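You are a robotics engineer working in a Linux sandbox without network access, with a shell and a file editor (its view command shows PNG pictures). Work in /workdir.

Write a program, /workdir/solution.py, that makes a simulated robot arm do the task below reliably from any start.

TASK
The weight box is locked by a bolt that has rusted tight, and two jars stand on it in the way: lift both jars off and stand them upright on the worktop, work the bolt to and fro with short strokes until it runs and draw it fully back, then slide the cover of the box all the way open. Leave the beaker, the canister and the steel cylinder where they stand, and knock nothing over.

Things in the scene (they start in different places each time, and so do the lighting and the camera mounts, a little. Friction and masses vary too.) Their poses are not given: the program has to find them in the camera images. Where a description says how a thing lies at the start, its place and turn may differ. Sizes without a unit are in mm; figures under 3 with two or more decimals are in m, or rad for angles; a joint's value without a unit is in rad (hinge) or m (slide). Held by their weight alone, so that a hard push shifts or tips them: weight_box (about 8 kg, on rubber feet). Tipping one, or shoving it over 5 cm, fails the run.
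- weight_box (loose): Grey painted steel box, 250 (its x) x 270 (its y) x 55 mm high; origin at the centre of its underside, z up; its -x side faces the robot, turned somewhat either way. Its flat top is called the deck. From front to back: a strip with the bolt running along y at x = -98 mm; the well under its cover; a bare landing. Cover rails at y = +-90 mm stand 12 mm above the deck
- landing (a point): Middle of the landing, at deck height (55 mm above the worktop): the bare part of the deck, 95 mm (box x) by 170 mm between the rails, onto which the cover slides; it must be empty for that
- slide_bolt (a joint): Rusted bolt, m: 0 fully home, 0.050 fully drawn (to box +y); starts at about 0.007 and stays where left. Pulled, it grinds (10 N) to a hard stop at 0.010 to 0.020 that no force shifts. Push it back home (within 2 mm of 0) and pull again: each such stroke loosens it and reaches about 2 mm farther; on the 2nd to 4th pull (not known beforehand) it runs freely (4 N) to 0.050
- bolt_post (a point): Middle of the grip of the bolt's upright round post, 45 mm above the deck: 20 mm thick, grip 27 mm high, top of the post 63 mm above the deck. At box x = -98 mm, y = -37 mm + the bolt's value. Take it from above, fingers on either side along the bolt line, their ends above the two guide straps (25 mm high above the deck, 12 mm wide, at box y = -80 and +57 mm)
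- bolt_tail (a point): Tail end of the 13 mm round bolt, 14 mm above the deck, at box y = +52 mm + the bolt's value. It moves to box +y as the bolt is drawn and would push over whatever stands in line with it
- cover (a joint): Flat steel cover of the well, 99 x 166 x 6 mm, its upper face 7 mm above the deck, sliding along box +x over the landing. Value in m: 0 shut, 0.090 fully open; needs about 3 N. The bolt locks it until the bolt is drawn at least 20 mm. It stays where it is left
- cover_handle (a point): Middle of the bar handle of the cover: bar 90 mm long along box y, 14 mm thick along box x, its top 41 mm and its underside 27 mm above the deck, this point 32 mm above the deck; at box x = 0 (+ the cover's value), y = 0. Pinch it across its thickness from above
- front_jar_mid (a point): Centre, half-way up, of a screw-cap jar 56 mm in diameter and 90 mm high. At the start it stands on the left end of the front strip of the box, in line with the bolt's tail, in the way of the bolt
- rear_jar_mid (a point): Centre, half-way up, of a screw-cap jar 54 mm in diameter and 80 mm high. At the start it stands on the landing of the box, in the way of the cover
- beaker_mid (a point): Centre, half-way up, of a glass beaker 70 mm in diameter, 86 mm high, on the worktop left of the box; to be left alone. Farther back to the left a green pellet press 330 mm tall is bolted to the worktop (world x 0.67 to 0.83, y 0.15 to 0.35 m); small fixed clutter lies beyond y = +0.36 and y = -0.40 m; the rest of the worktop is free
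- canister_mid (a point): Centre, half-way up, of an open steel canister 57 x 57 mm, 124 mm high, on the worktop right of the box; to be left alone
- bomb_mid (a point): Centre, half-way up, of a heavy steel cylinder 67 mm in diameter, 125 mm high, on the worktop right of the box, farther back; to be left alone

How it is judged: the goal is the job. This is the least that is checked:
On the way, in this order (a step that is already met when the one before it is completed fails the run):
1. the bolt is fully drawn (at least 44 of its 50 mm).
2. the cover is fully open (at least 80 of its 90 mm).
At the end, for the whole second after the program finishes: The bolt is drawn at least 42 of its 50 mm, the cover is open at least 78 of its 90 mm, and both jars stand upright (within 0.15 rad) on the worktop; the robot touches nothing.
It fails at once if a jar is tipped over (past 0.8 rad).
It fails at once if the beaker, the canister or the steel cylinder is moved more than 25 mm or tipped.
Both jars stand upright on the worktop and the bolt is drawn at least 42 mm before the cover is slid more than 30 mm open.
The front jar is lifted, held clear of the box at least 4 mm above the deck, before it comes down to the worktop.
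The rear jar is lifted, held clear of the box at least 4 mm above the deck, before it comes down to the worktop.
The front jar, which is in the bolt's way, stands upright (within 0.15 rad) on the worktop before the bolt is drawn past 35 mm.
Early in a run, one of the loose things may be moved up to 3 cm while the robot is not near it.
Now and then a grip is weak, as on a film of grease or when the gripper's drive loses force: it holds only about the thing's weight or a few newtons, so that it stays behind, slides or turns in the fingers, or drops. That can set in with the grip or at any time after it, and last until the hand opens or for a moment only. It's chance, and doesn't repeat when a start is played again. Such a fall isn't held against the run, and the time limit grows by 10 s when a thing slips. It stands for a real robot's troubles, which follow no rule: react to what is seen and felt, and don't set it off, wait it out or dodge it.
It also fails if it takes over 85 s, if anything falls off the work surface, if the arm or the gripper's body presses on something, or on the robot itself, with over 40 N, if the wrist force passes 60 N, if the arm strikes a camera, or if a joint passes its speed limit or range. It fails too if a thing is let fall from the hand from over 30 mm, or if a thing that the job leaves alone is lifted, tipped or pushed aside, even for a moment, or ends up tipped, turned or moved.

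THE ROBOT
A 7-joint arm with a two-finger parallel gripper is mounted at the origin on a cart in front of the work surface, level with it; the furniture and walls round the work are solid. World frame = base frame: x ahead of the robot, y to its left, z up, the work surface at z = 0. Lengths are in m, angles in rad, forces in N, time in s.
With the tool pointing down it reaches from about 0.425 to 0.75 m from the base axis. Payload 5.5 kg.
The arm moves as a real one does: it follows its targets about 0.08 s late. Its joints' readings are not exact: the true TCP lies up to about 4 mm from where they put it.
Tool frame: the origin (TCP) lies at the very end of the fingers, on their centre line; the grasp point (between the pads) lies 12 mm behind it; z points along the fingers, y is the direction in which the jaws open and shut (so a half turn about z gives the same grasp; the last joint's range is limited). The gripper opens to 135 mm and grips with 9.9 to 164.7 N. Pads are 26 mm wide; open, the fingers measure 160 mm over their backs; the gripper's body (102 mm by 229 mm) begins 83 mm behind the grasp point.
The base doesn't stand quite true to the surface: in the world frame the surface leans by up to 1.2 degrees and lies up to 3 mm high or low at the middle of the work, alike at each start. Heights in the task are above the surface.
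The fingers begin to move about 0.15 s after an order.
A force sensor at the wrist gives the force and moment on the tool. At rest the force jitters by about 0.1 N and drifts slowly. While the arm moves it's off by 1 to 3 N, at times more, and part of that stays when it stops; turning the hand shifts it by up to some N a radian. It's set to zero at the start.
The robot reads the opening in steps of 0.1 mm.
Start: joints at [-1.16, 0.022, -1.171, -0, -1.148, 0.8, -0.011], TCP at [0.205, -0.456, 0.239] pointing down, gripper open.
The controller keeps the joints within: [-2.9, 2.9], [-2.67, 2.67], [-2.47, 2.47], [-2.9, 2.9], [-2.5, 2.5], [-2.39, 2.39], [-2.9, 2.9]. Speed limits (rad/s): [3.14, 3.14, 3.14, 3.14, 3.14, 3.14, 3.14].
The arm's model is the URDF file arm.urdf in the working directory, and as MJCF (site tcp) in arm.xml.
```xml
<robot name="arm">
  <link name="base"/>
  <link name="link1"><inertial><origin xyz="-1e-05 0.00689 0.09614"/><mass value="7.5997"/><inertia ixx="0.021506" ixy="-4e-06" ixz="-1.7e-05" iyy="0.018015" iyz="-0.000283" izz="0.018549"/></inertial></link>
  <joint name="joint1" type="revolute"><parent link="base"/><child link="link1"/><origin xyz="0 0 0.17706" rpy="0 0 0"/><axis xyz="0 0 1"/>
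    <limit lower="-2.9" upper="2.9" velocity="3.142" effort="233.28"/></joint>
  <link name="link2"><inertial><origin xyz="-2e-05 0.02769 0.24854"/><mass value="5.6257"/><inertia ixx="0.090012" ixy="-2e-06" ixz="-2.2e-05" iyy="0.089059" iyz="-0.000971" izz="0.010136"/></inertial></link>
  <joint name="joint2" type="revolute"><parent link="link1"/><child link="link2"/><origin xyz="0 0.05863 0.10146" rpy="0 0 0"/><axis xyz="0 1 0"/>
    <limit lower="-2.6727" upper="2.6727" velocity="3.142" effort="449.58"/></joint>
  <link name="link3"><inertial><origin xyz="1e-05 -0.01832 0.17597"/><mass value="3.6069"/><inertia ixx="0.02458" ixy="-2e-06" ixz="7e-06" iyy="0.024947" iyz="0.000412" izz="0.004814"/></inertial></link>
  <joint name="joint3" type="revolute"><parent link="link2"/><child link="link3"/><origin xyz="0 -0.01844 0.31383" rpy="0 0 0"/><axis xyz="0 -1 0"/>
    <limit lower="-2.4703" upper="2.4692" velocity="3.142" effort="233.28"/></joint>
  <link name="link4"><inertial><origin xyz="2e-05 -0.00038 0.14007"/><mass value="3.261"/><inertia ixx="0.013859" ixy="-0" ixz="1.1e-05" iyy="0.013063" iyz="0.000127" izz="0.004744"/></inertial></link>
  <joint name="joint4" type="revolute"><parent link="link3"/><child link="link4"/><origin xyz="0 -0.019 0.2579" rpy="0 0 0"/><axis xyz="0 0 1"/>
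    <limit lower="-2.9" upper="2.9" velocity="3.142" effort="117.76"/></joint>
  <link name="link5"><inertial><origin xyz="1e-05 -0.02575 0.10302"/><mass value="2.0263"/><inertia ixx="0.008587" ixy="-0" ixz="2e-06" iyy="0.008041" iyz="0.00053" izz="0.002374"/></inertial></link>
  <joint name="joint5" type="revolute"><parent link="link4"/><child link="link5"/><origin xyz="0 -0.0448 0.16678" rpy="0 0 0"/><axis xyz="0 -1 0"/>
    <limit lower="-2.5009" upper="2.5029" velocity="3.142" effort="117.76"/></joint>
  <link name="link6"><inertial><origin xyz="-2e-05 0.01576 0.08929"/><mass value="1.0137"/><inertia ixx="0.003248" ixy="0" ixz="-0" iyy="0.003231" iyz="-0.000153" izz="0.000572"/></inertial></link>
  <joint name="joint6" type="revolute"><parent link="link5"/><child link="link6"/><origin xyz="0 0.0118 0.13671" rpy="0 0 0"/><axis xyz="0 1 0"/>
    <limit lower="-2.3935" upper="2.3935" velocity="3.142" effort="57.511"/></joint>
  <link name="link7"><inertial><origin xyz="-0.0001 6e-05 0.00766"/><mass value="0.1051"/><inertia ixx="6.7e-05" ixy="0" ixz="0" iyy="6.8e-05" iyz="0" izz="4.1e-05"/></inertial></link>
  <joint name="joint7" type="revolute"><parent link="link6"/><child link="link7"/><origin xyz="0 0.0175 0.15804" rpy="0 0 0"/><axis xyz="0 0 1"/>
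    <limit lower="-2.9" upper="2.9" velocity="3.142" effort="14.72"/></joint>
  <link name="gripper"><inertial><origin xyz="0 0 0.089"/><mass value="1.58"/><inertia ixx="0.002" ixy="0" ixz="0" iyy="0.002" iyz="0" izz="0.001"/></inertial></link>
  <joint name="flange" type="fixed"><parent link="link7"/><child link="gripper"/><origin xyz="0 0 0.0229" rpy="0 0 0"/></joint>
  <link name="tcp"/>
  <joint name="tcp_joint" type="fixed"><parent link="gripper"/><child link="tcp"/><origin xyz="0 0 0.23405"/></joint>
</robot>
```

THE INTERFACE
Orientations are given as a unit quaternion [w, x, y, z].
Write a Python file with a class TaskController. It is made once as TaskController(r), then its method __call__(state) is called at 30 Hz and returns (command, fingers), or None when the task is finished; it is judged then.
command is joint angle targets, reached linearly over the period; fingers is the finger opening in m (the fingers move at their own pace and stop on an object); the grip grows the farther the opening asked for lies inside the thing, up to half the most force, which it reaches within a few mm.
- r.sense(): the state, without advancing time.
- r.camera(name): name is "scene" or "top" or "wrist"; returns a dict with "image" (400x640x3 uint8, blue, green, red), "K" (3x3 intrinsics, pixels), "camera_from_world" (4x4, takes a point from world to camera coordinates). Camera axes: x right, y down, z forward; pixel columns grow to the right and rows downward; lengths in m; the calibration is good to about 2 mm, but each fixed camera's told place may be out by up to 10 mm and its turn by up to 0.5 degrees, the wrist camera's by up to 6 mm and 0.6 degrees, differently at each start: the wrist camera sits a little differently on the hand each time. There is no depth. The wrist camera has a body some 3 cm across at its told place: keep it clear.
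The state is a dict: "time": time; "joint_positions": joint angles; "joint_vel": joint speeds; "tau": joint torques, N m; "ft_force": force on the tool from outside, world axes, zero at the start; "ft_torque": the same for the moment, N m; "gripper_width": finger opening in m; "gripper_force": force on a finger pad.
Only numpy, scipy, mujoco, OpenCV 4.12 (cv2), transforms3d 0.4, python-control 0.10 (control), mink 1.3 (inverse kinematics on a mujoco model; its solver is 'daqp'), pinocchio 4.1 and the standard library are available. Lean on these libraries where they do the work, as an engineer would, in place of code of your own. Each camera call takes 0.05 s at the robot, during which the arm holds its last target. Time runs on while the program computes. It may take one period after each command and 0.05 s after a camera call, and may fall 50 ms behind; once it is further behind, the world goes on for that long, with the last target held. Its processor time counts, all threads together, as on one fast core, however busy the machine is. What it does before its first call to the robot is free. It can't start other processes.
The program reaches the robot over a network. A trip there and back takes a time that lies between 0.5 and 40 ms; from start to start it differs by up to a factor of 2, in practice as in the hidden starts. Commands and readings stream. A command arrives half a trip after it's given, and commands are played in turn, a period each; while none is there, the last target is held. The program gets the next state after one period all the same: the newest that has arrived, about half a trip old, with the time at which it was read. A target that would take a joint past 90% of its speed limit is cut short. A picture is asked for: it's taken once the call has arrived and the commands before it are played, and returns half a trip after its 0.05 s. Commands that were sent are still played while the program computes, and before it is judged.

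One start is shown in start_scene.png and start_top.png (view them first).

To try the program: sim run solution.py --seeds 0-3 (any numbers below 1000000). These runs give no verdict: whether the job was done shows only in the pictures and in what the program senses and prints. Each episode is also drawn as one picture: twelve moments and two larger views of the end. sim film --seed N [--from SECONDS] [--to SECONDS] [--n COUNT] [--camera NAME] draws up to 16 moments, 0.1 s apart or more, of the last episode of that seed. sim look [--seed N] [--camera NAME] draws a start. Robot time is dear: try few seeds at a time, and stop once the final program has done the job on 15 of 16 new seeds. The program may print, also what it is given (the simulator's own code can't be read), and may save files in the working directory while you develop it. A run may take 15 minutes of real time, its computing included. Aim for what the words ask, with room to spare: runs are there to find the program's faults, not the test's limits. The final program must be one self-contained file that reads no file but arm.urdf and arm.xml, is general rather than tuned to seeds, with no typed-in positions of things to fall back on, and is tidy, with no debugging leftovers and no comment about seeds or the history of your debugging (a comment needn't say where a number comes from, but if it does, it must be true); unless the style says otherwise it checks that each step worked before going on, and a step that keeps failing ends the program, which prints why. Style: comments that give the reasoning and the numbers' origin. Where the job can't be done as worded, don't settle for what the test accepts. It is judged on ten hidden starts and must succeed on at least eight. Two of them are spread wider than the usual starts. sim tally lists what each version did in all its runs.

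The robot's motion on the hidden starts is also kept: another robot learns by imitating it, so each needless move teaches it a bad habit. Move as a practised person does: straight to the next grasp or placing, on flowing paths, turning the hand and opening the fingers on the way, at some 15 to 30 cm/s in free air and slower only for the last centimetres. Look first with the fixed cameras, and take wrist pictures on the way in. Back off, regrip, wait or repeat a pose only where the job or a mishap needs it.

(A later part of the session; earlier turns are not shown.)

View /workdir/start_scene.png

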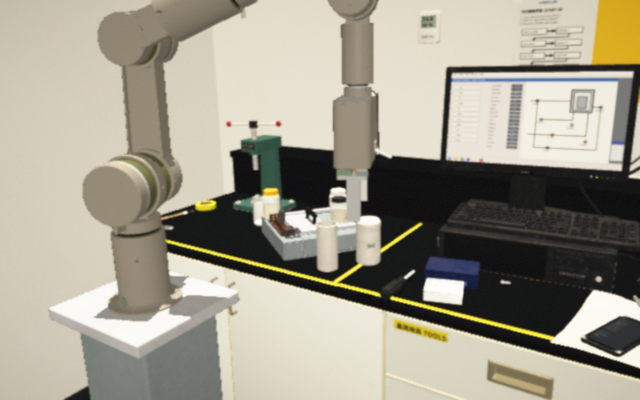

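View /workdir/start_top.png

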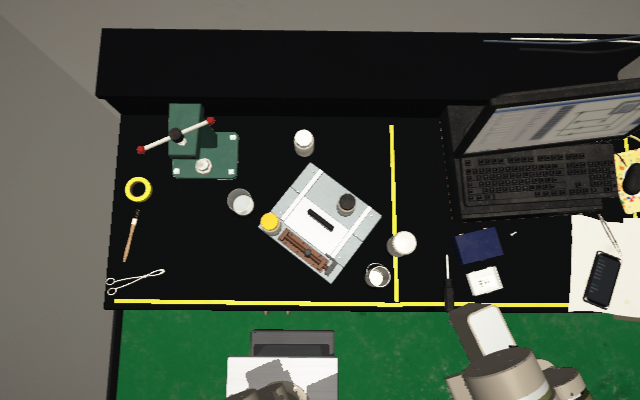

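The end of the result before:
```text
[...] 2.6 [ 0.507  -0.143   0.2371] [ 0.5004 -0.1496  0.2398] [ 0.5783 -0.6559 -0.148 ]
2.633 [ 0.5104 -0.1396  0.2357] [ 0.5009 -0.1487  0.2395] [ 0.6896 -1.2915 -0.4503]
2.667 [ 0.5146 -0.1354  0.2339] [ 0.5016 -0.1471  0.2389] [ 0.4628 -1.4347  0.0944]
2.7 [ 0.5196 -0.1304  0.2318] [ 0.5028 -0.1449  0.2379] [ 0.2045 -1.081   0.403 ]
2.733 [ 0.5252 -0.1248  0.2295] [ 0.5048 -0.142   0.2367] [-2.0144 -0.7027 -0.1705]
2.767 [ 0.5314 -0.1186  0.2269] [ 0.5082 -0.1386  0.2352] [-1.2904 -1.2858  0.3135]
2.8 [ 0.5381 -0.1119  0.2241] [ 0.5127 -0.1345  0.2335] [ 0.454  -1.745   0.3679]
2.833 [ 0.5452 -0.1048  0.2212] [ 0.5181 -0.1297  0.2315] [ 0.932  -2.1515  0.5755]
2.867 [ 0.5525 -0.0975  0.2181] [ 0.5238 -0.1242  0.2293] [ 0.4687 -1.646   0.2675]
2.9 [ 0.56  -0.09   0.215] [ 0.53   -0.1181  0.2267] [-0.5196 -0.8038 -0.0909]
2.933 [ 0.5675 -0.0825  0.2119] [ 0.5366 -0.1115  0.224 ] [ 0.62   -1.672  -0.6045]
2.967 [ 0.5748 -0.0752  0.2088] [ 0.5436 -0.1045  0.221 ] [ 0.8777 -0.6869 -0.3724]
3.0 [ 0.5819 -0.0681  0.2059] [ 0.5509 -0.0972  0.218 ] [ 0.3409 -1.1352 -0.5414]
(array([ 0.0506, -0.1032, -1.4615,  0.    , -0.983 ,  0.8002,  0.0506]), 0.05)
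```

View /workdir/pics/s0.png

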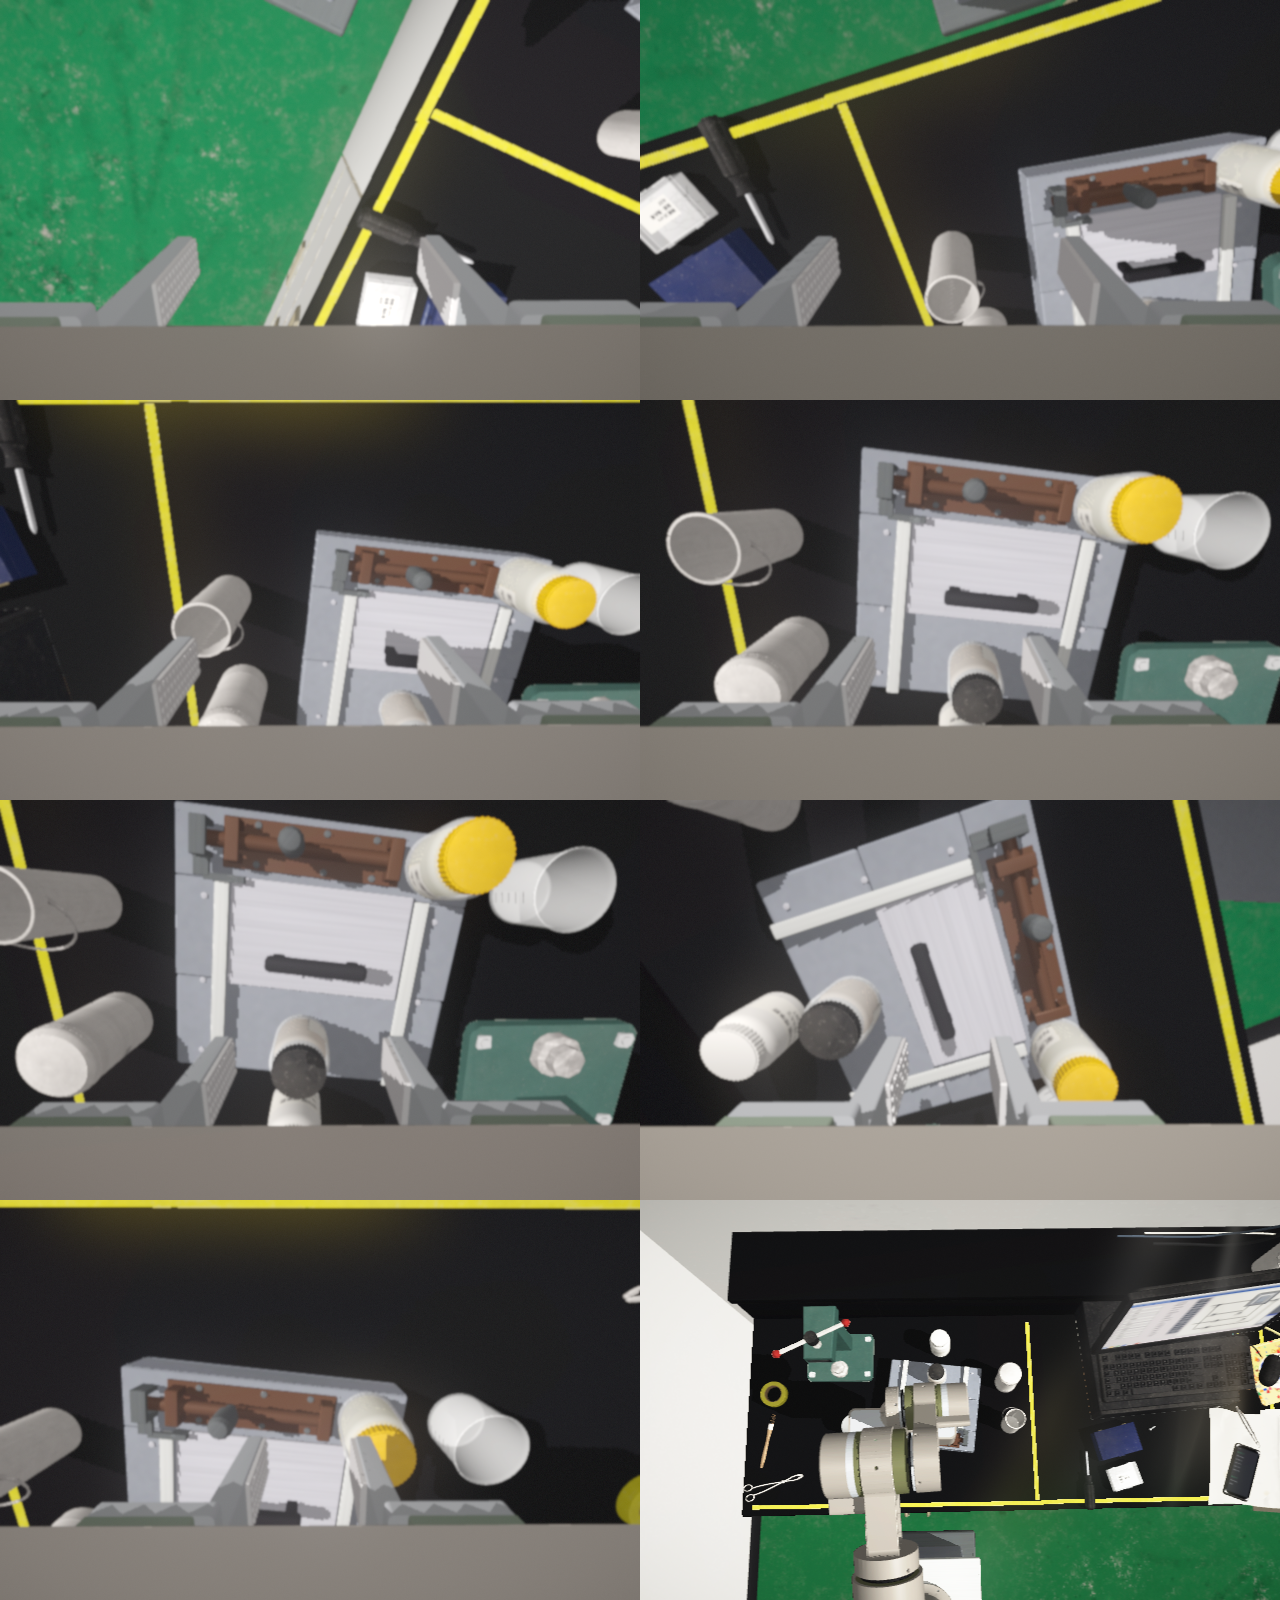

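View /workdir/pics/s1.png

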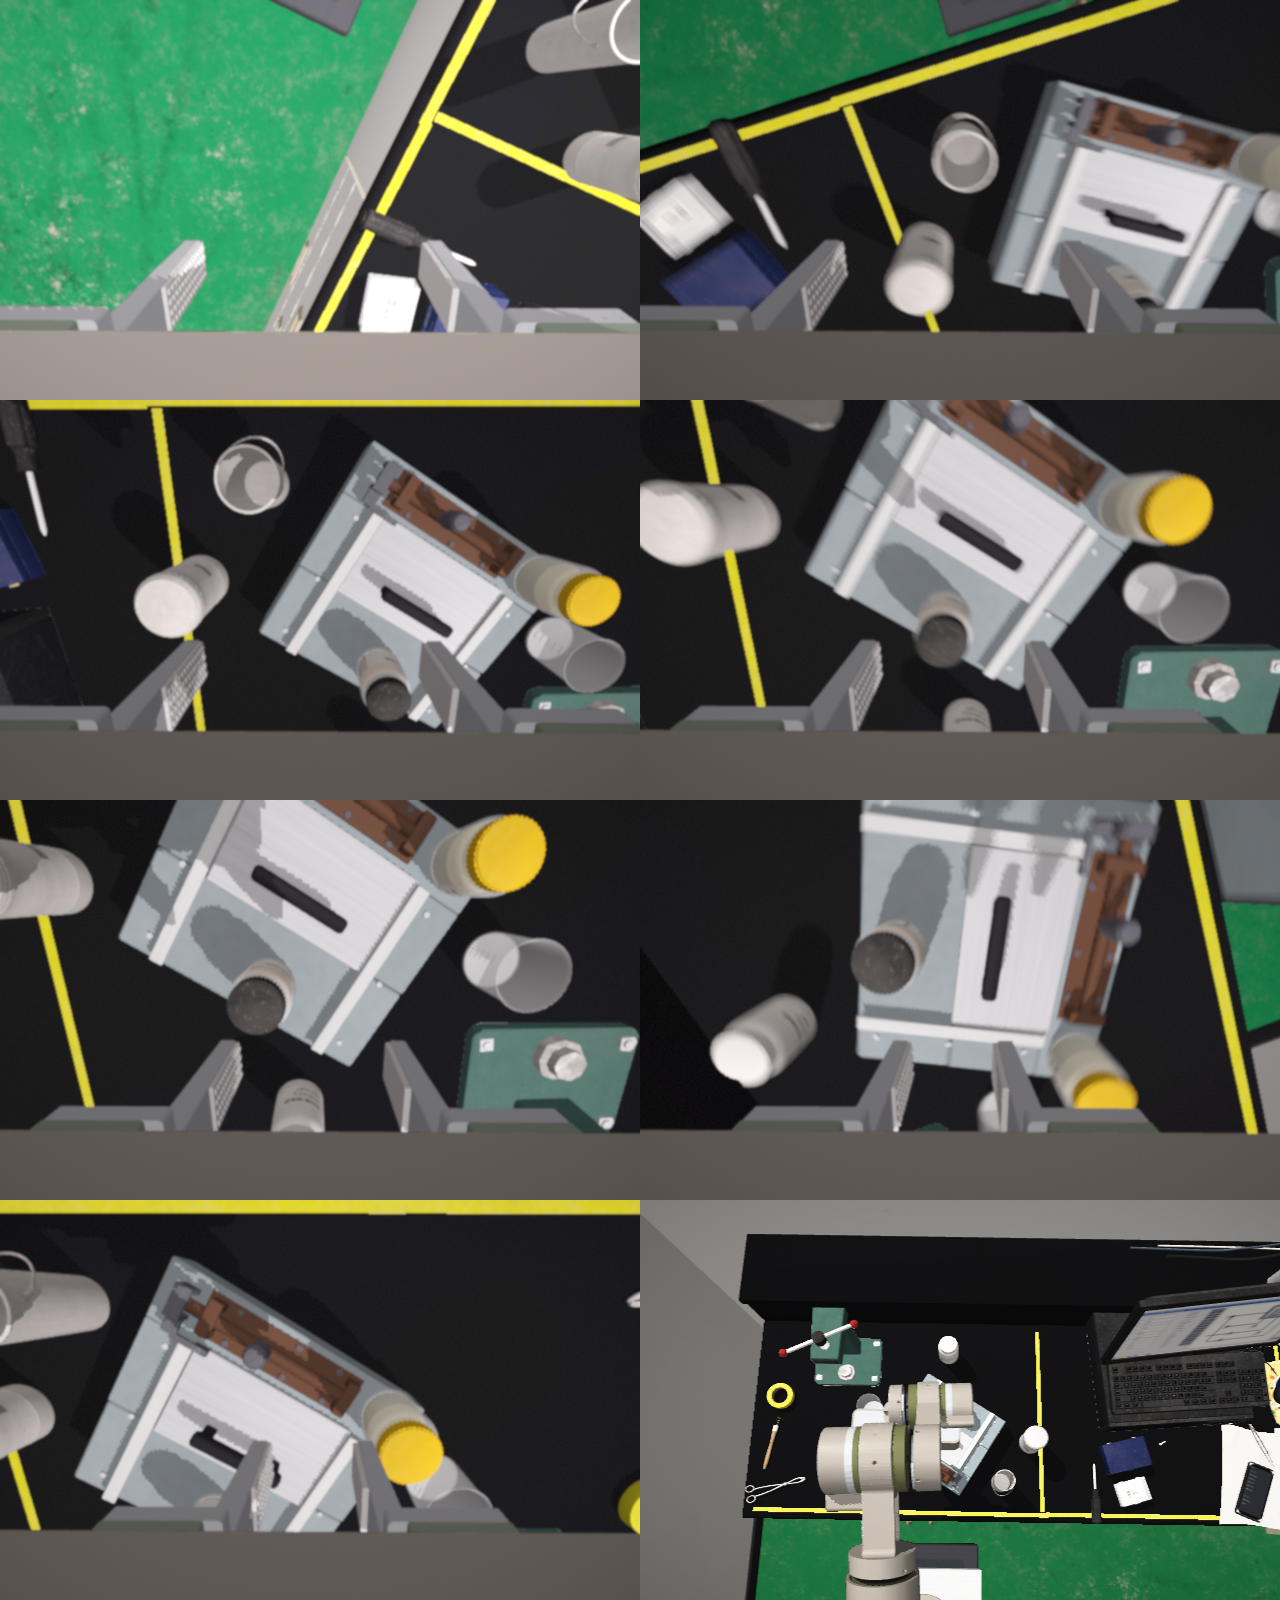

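```bash
cd /workdir; cat > dev/z2.py <<'E'
import pickle,glob,cv2,numpy as np
S=[pickle.load(open(f,'rb'))[1] for f in sorted(glob.glob('data/sv*'))]
W=[[p for p in s if p['name']=='wrist'] for s in S]
rows=[]
for w in W:
    im=w[0]['image']
    a=np.hstack([im[225:345,80:220],im[225:345,400:540]])
    rows.append(cv2.resize(a,None,fx=4.5,fy=4.5,interpolation=cv2.INTER_CUBIC))
cv2.imwrite('pics/a.png',np.vstack(rows))
cv2.imwrite('pics/b.png',np.vstack([cv2.resize(W[2][i]['image'][0:330,100:600],None,fx=2.6,fy=2.6,interpolation=cv2.INTER_CUBIC) for i in (4,8)]))
E
python dev/z2.py
```

View /workdir/pics/a.png

View /workdir/pics/b.png

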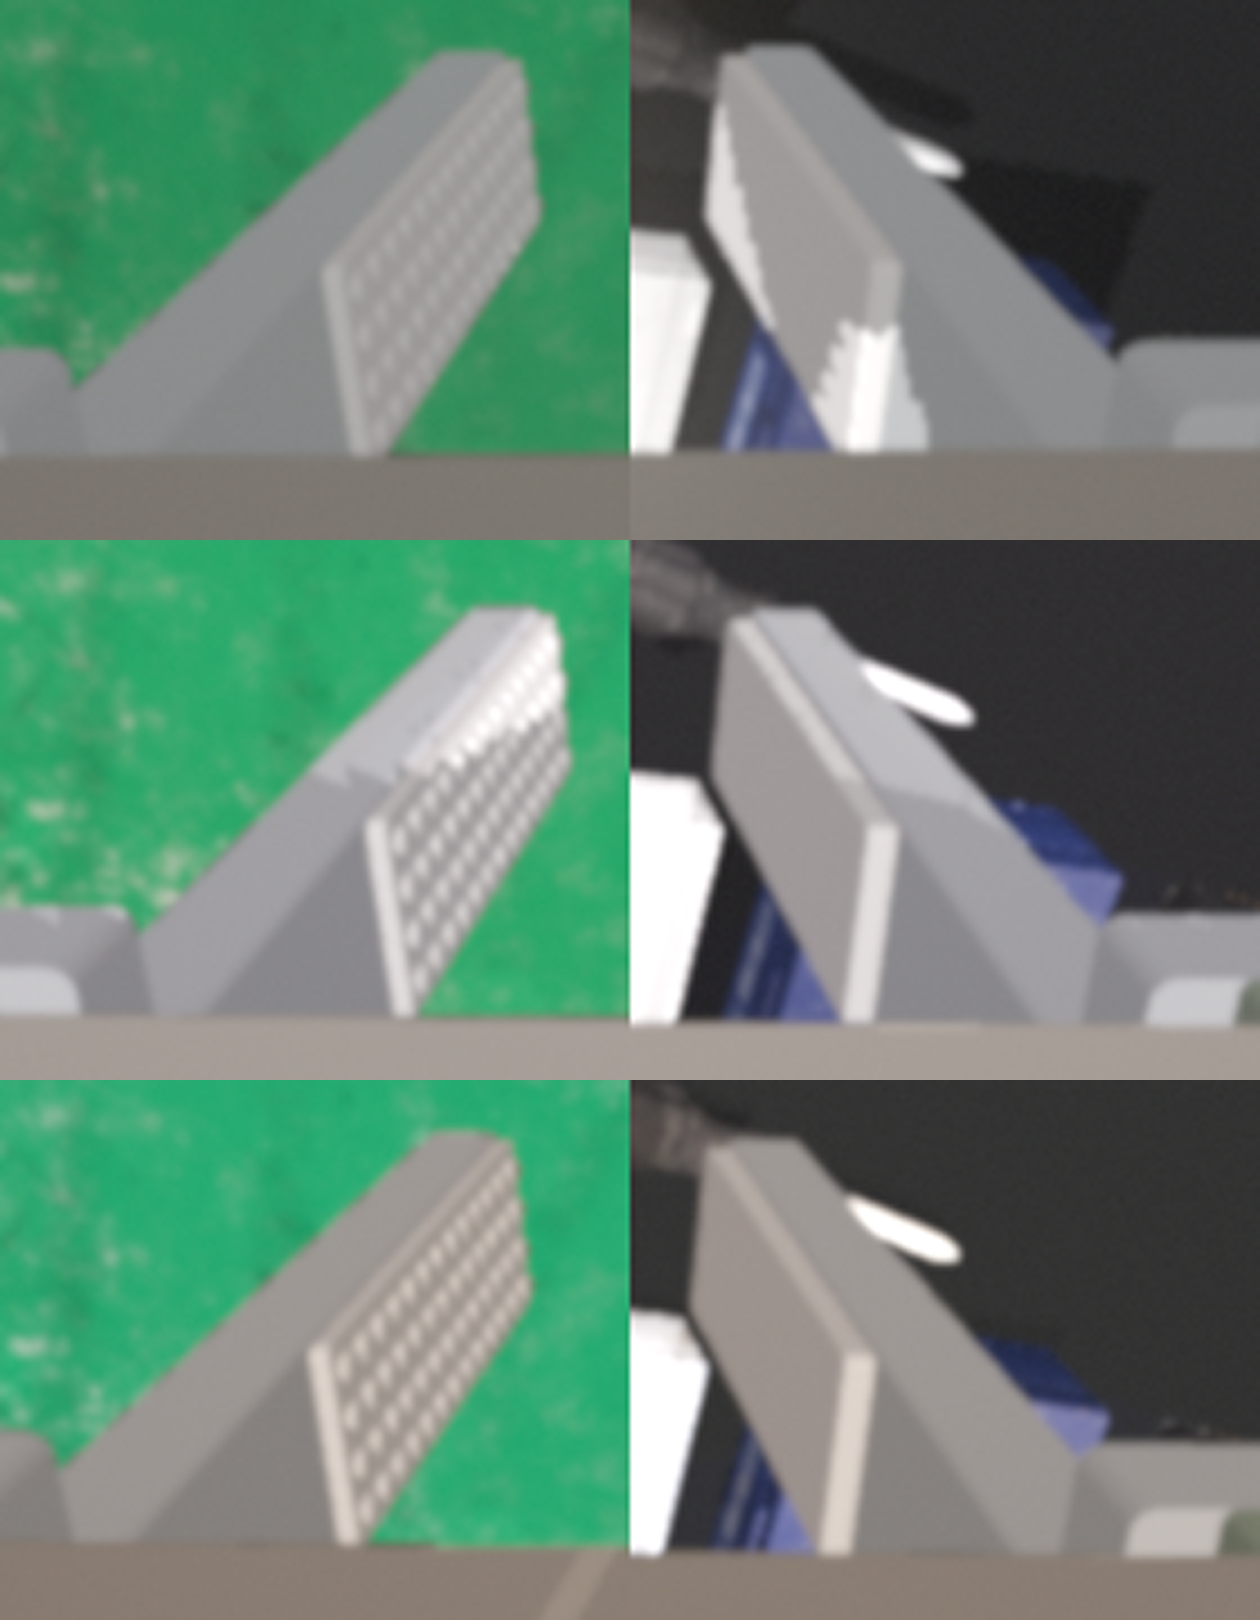

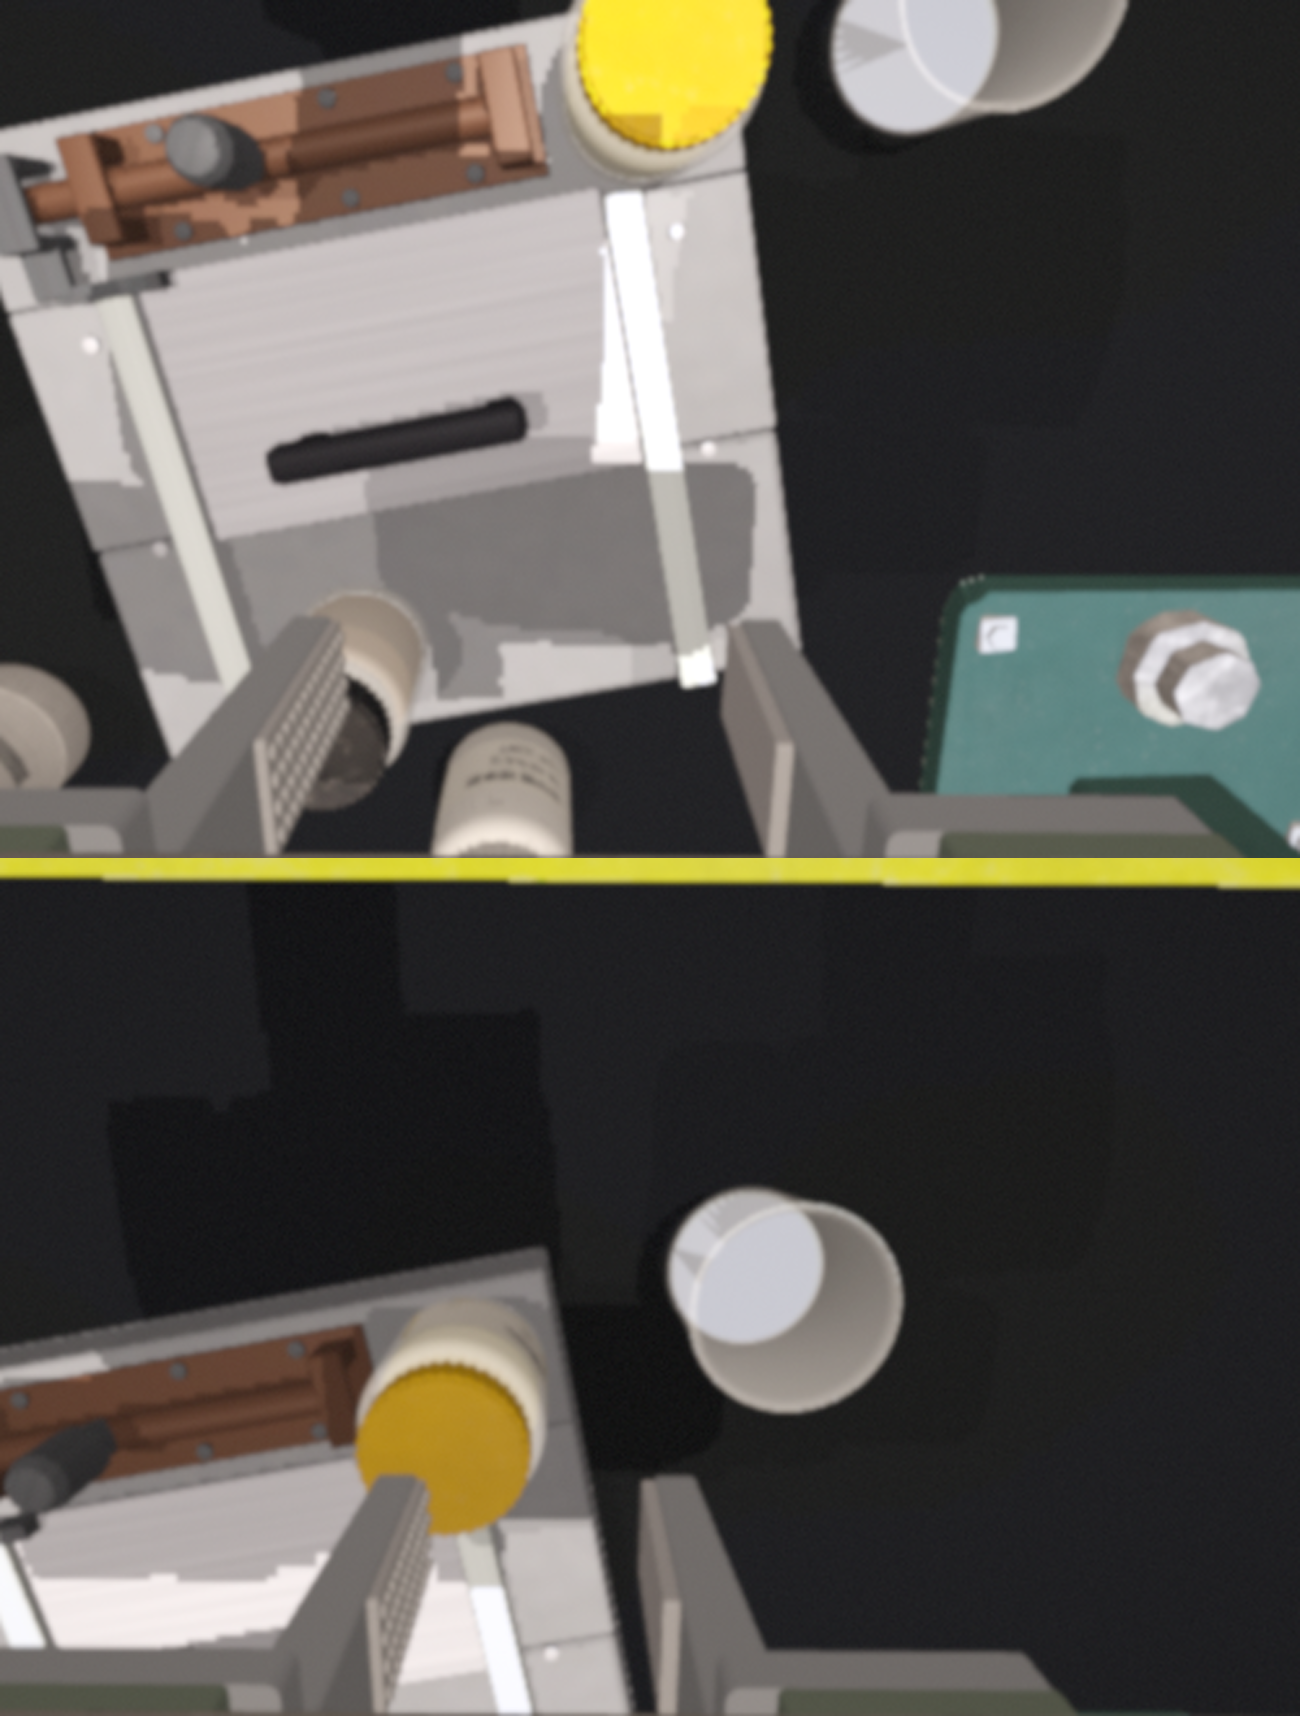

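```bash
cd /workdir; cat > dev/vis.py <<'E'
import cv2, numpy as np
from scipy.spatial.transform import Rotation
cv2.setNumThreads(1)
DECK=0.055
def rigid(v):
    T=np.eye(4); T[:3,:3]=cv2.Rodrigues(np.asarray(v[3:6],float))[0]; T[:3,3]=v[:3]; return T
def apply(T,p): return p@T[:3,:3].T+T[:3,3]
class View:
    def __init__(s,shot,C=None):
        s.K=shot['K']; s.C=shot['camera_from_world'] if C is None else C
        s.image=shot['image']
        b,g,r=cv2.split(s.image.astype(np.float32))
        s.light=(b+g+r)/3
        s.grey=np.minimum(np.minimum(b,g),r)
        s.warm=255*(r-b)/(r+b+30)
    @property
    def eye(s): return np.linalg.inv(s.C)[:3,3]
    def px(s,p):
        q=apply(s.C,p)@s.K.T; return q[...,:2]/q[...,2:]
def seg(a,b,step):
    a,b=np.array(a,float),np.array(b,float);n=max(2,int(np.linalg.norm(b-a)/step))
    p=a+(b-a)*((np.arange(n)+.5)/n)[:,None]; return p,np.tile((b-a)/np.linalg.norm(b-a),(n,1))
def edges(view,model,x0,sig,reaches,dbg=None):
    """model(x)-> list of (feature, pts, tangents, outward)"""
    x=np.array(x0,float)
    for reach in reaches:
        parts=model(x)
        P=np.vstack([p[1] for p in parts]);uv=view.px(P)
        t=view.px(P+1e-3*np.vstack([p[2] for p in parts]))-uv
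        o=view.px(P+1e-3*np.vstack([p[3] for p in parts]))-uv
        n=t[:,::-1]*[1,-1];n/=np.linalg.norm(n,axis=1)[:,None];n*=np.sign((n*o).sum(1))[:,None]
        k=np.arange(-reach-3,reach+4)
        g=(uv[:,None]+n[:,None]*k[:,None]).astype(np.float32)
        off=[];ok=[];i=0
        for f,p,_,_ in parts:
            img,test=f
            pr=cv2.remap(img,g[i:i+len(p)],None,cv2.INTER_LINEAR,borderValue=np.nan);i+=len(p)
            d=np.nan_to_num(np.abs(pr[:,:-2]-pr[:,2:]))
            c=d[:,2:-2];good=test(pr[:,:-6],pr[:,6:])&(c>=d[:,1:-3])&(c>=d[:,3:-1])
            sc=good*c**.5*np.exp(-.5*(k[3:-3]/reach)**2)
            j=sc.argmax(1);r=np.arange(len(p))
            w=np.stack([d[r,j+m] for m in range(5)],1)
            w=np.maximum(w-.4*w[:,2:3],0)
            off.append(k[3:-3][j]+(w@np.arange(-2,3))/(w.sum(1)+1e-6));ok.append(sc[r,j]>0)
        off=np.concatenate(off);ok=np.concatenate(ok)
        f=lambda x:((view.px(np.vstack([p[1] for p in model(x)]))-uv)*n).sum(1)
        J=np.stack([(f(x+e)-f(x-e))/2e-4 for e in 1e-4*np.eye(len(x))],1)
        dx=np.zeros(len(x))
        for scale in (reach,reach/2,reach/4,reach/4):
            w=ok/(1+((off-J@dx)/max(scale,.7))**2)**2/2**2
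            H=J.T@(J*w[:,None])+np.diag(1/np.square(sig))
            dx=np.linalg.solve(H,J.T@(w*off)-(x-x0)/np.square(sig))
        x=x+dx
    res=off-J@dx
    if dbg is not None: dbg.append((uv+n*(J@dx)[:,None],uv+n*off[:,None],ok,res))
    return x,(ok&(abs(res)<1.5)).sum(),np.sqrt(np.diag(np.linalg.inv(H)))
def draw(im,dbg,z=2):
    im=cv2.resize(im,None,fx=z,fy=z,interpolation=cv2.INTER_CUBIC)
    for m,e,ok,res in dbg:
        for a,b,o in zip(m,e,ok):
            cv2.circle(im,tuple(((a+.5)*z).astype(int)),1,(0,0,255),-1)
            if o: cv2.circle(im,tuple(((b+.5)*z).astype(int)),1,(255,255,0),-1)
    return im
E
cat > dev/t1.py <<'E'
import sys;sys.path.insert(0,'dev')
from vis import *
import pickle,glob,mujoco
np.set_printoptions(precision=2,suppress=True,linewidth=160)
m=mujoco.MjModel.from_xml_path('arm.xml');D=mujoco.MjData(m)
def fk(q):
    D.qpos[:]=q;mujoco.mj_kinematics(m,D)
    T=np.eye(4);T[:3,:3]=D.site_xmat[0].reshape(3,3);T[:3,3]=D.site_xpos[0];return T
S=[pickle.load(open(f,'rb'))[1] for f in sorted(glob.glob('data/sv*'))]
W=[[p for p in s if p['name']=='wrist'] for s in S]
ims=[]
for w in W:
    p=w[0];M=p['camera_from_world']@fk(p['st']['joint_positions'])
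    v=View(p,M);h=p['st']['gripper_width']/2
    f=(v.grey,lambda i,o:(i>1.4*o)&(i-o>25))
    def model(x):
        T=rigid(x);out=[]
        for s in(-1,1):
            for a,b,o in [((-.011,h,0),(.011,h,0),(0,-1,0)),((-.013,h,-.002),(-.013,h,-.026),(-1,0,0)),((.013,h+.003,0),(.013,h+.009,0),(1,0,0))]:
                k=np.array([1,s,1]);P,t=seg(a*k,b*k,.001);out.append((f,apply(T,P),t,np.tile(o*k,(len(P),1))))
        return out
    dbg=[];x,n,sd=edges(v,model,np.zeros(6),[.004]*3+[.006]*3,(14,6,3),dbg)
    print(x*1e3,n,sd*1e3,[dbg[0][3][a:b].mean().round(2) for a,b in((0,22),(22,46),(46,52),(52,74),(74,98),(98,104))])
    ims.append(draw(p['image'],dbg,4)[880:1360,500:2000])
    # back-project a few hand-read points
cv2.imwrite('pics/a.png',np.vstack(ims))
# rectified deck view
out=[]
for w,i in zip(W,(4,4,4)):
    v=View(w[i]);xs=.75-np.arange(500)*.0007;ys=.2-np.arange(600)*.0007
    G=np.stack(np.broadcast_arrays(xs[:,None],ys[None],DECK),-1)
    out.append(cv2.remap(v.image,v.px(G).astype(np.float32),None,cv2.INTER_CUBIC))
cv2.imwrite('pics/b.png',np.hstack(out))
E
python dev/t1.py
```

View /workdir/pics/a.png

View /workdir/pics/b.png

```text
[ 0.43  0.39 -2.84  0.57 -0.17 -0.89] 102 [0.29 0.19 0.51 5.2  5.92 4.02] [np.float64(0.0), np.float64(-0.04), np.float64(-0.67), np.float64(0.0), np.float64(-0.09), np.float64(-0.0)]
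[-4.16  2.72  1.36 -2.72  0.01  3.47] 91 [0.36 0.2  0.58 5.24 5.95 4.31] [np.float64(0.34), np.float64(-0.19), np.float64(-0.71), np.float64(-0.18), np.float64(-0.51), np.float64(-0.25)]
[-0.78 -1.34 -1.8  -2.72 -0.11  4.05] 87 [0.37 0.2  0.53 5.24 5.93 4.34] [np.float64(0.14), np.float64(-0.19), np.float64(-0.14), np.float64(-0.17), np.float64(-0.71), np.float64(-0.82)]
```

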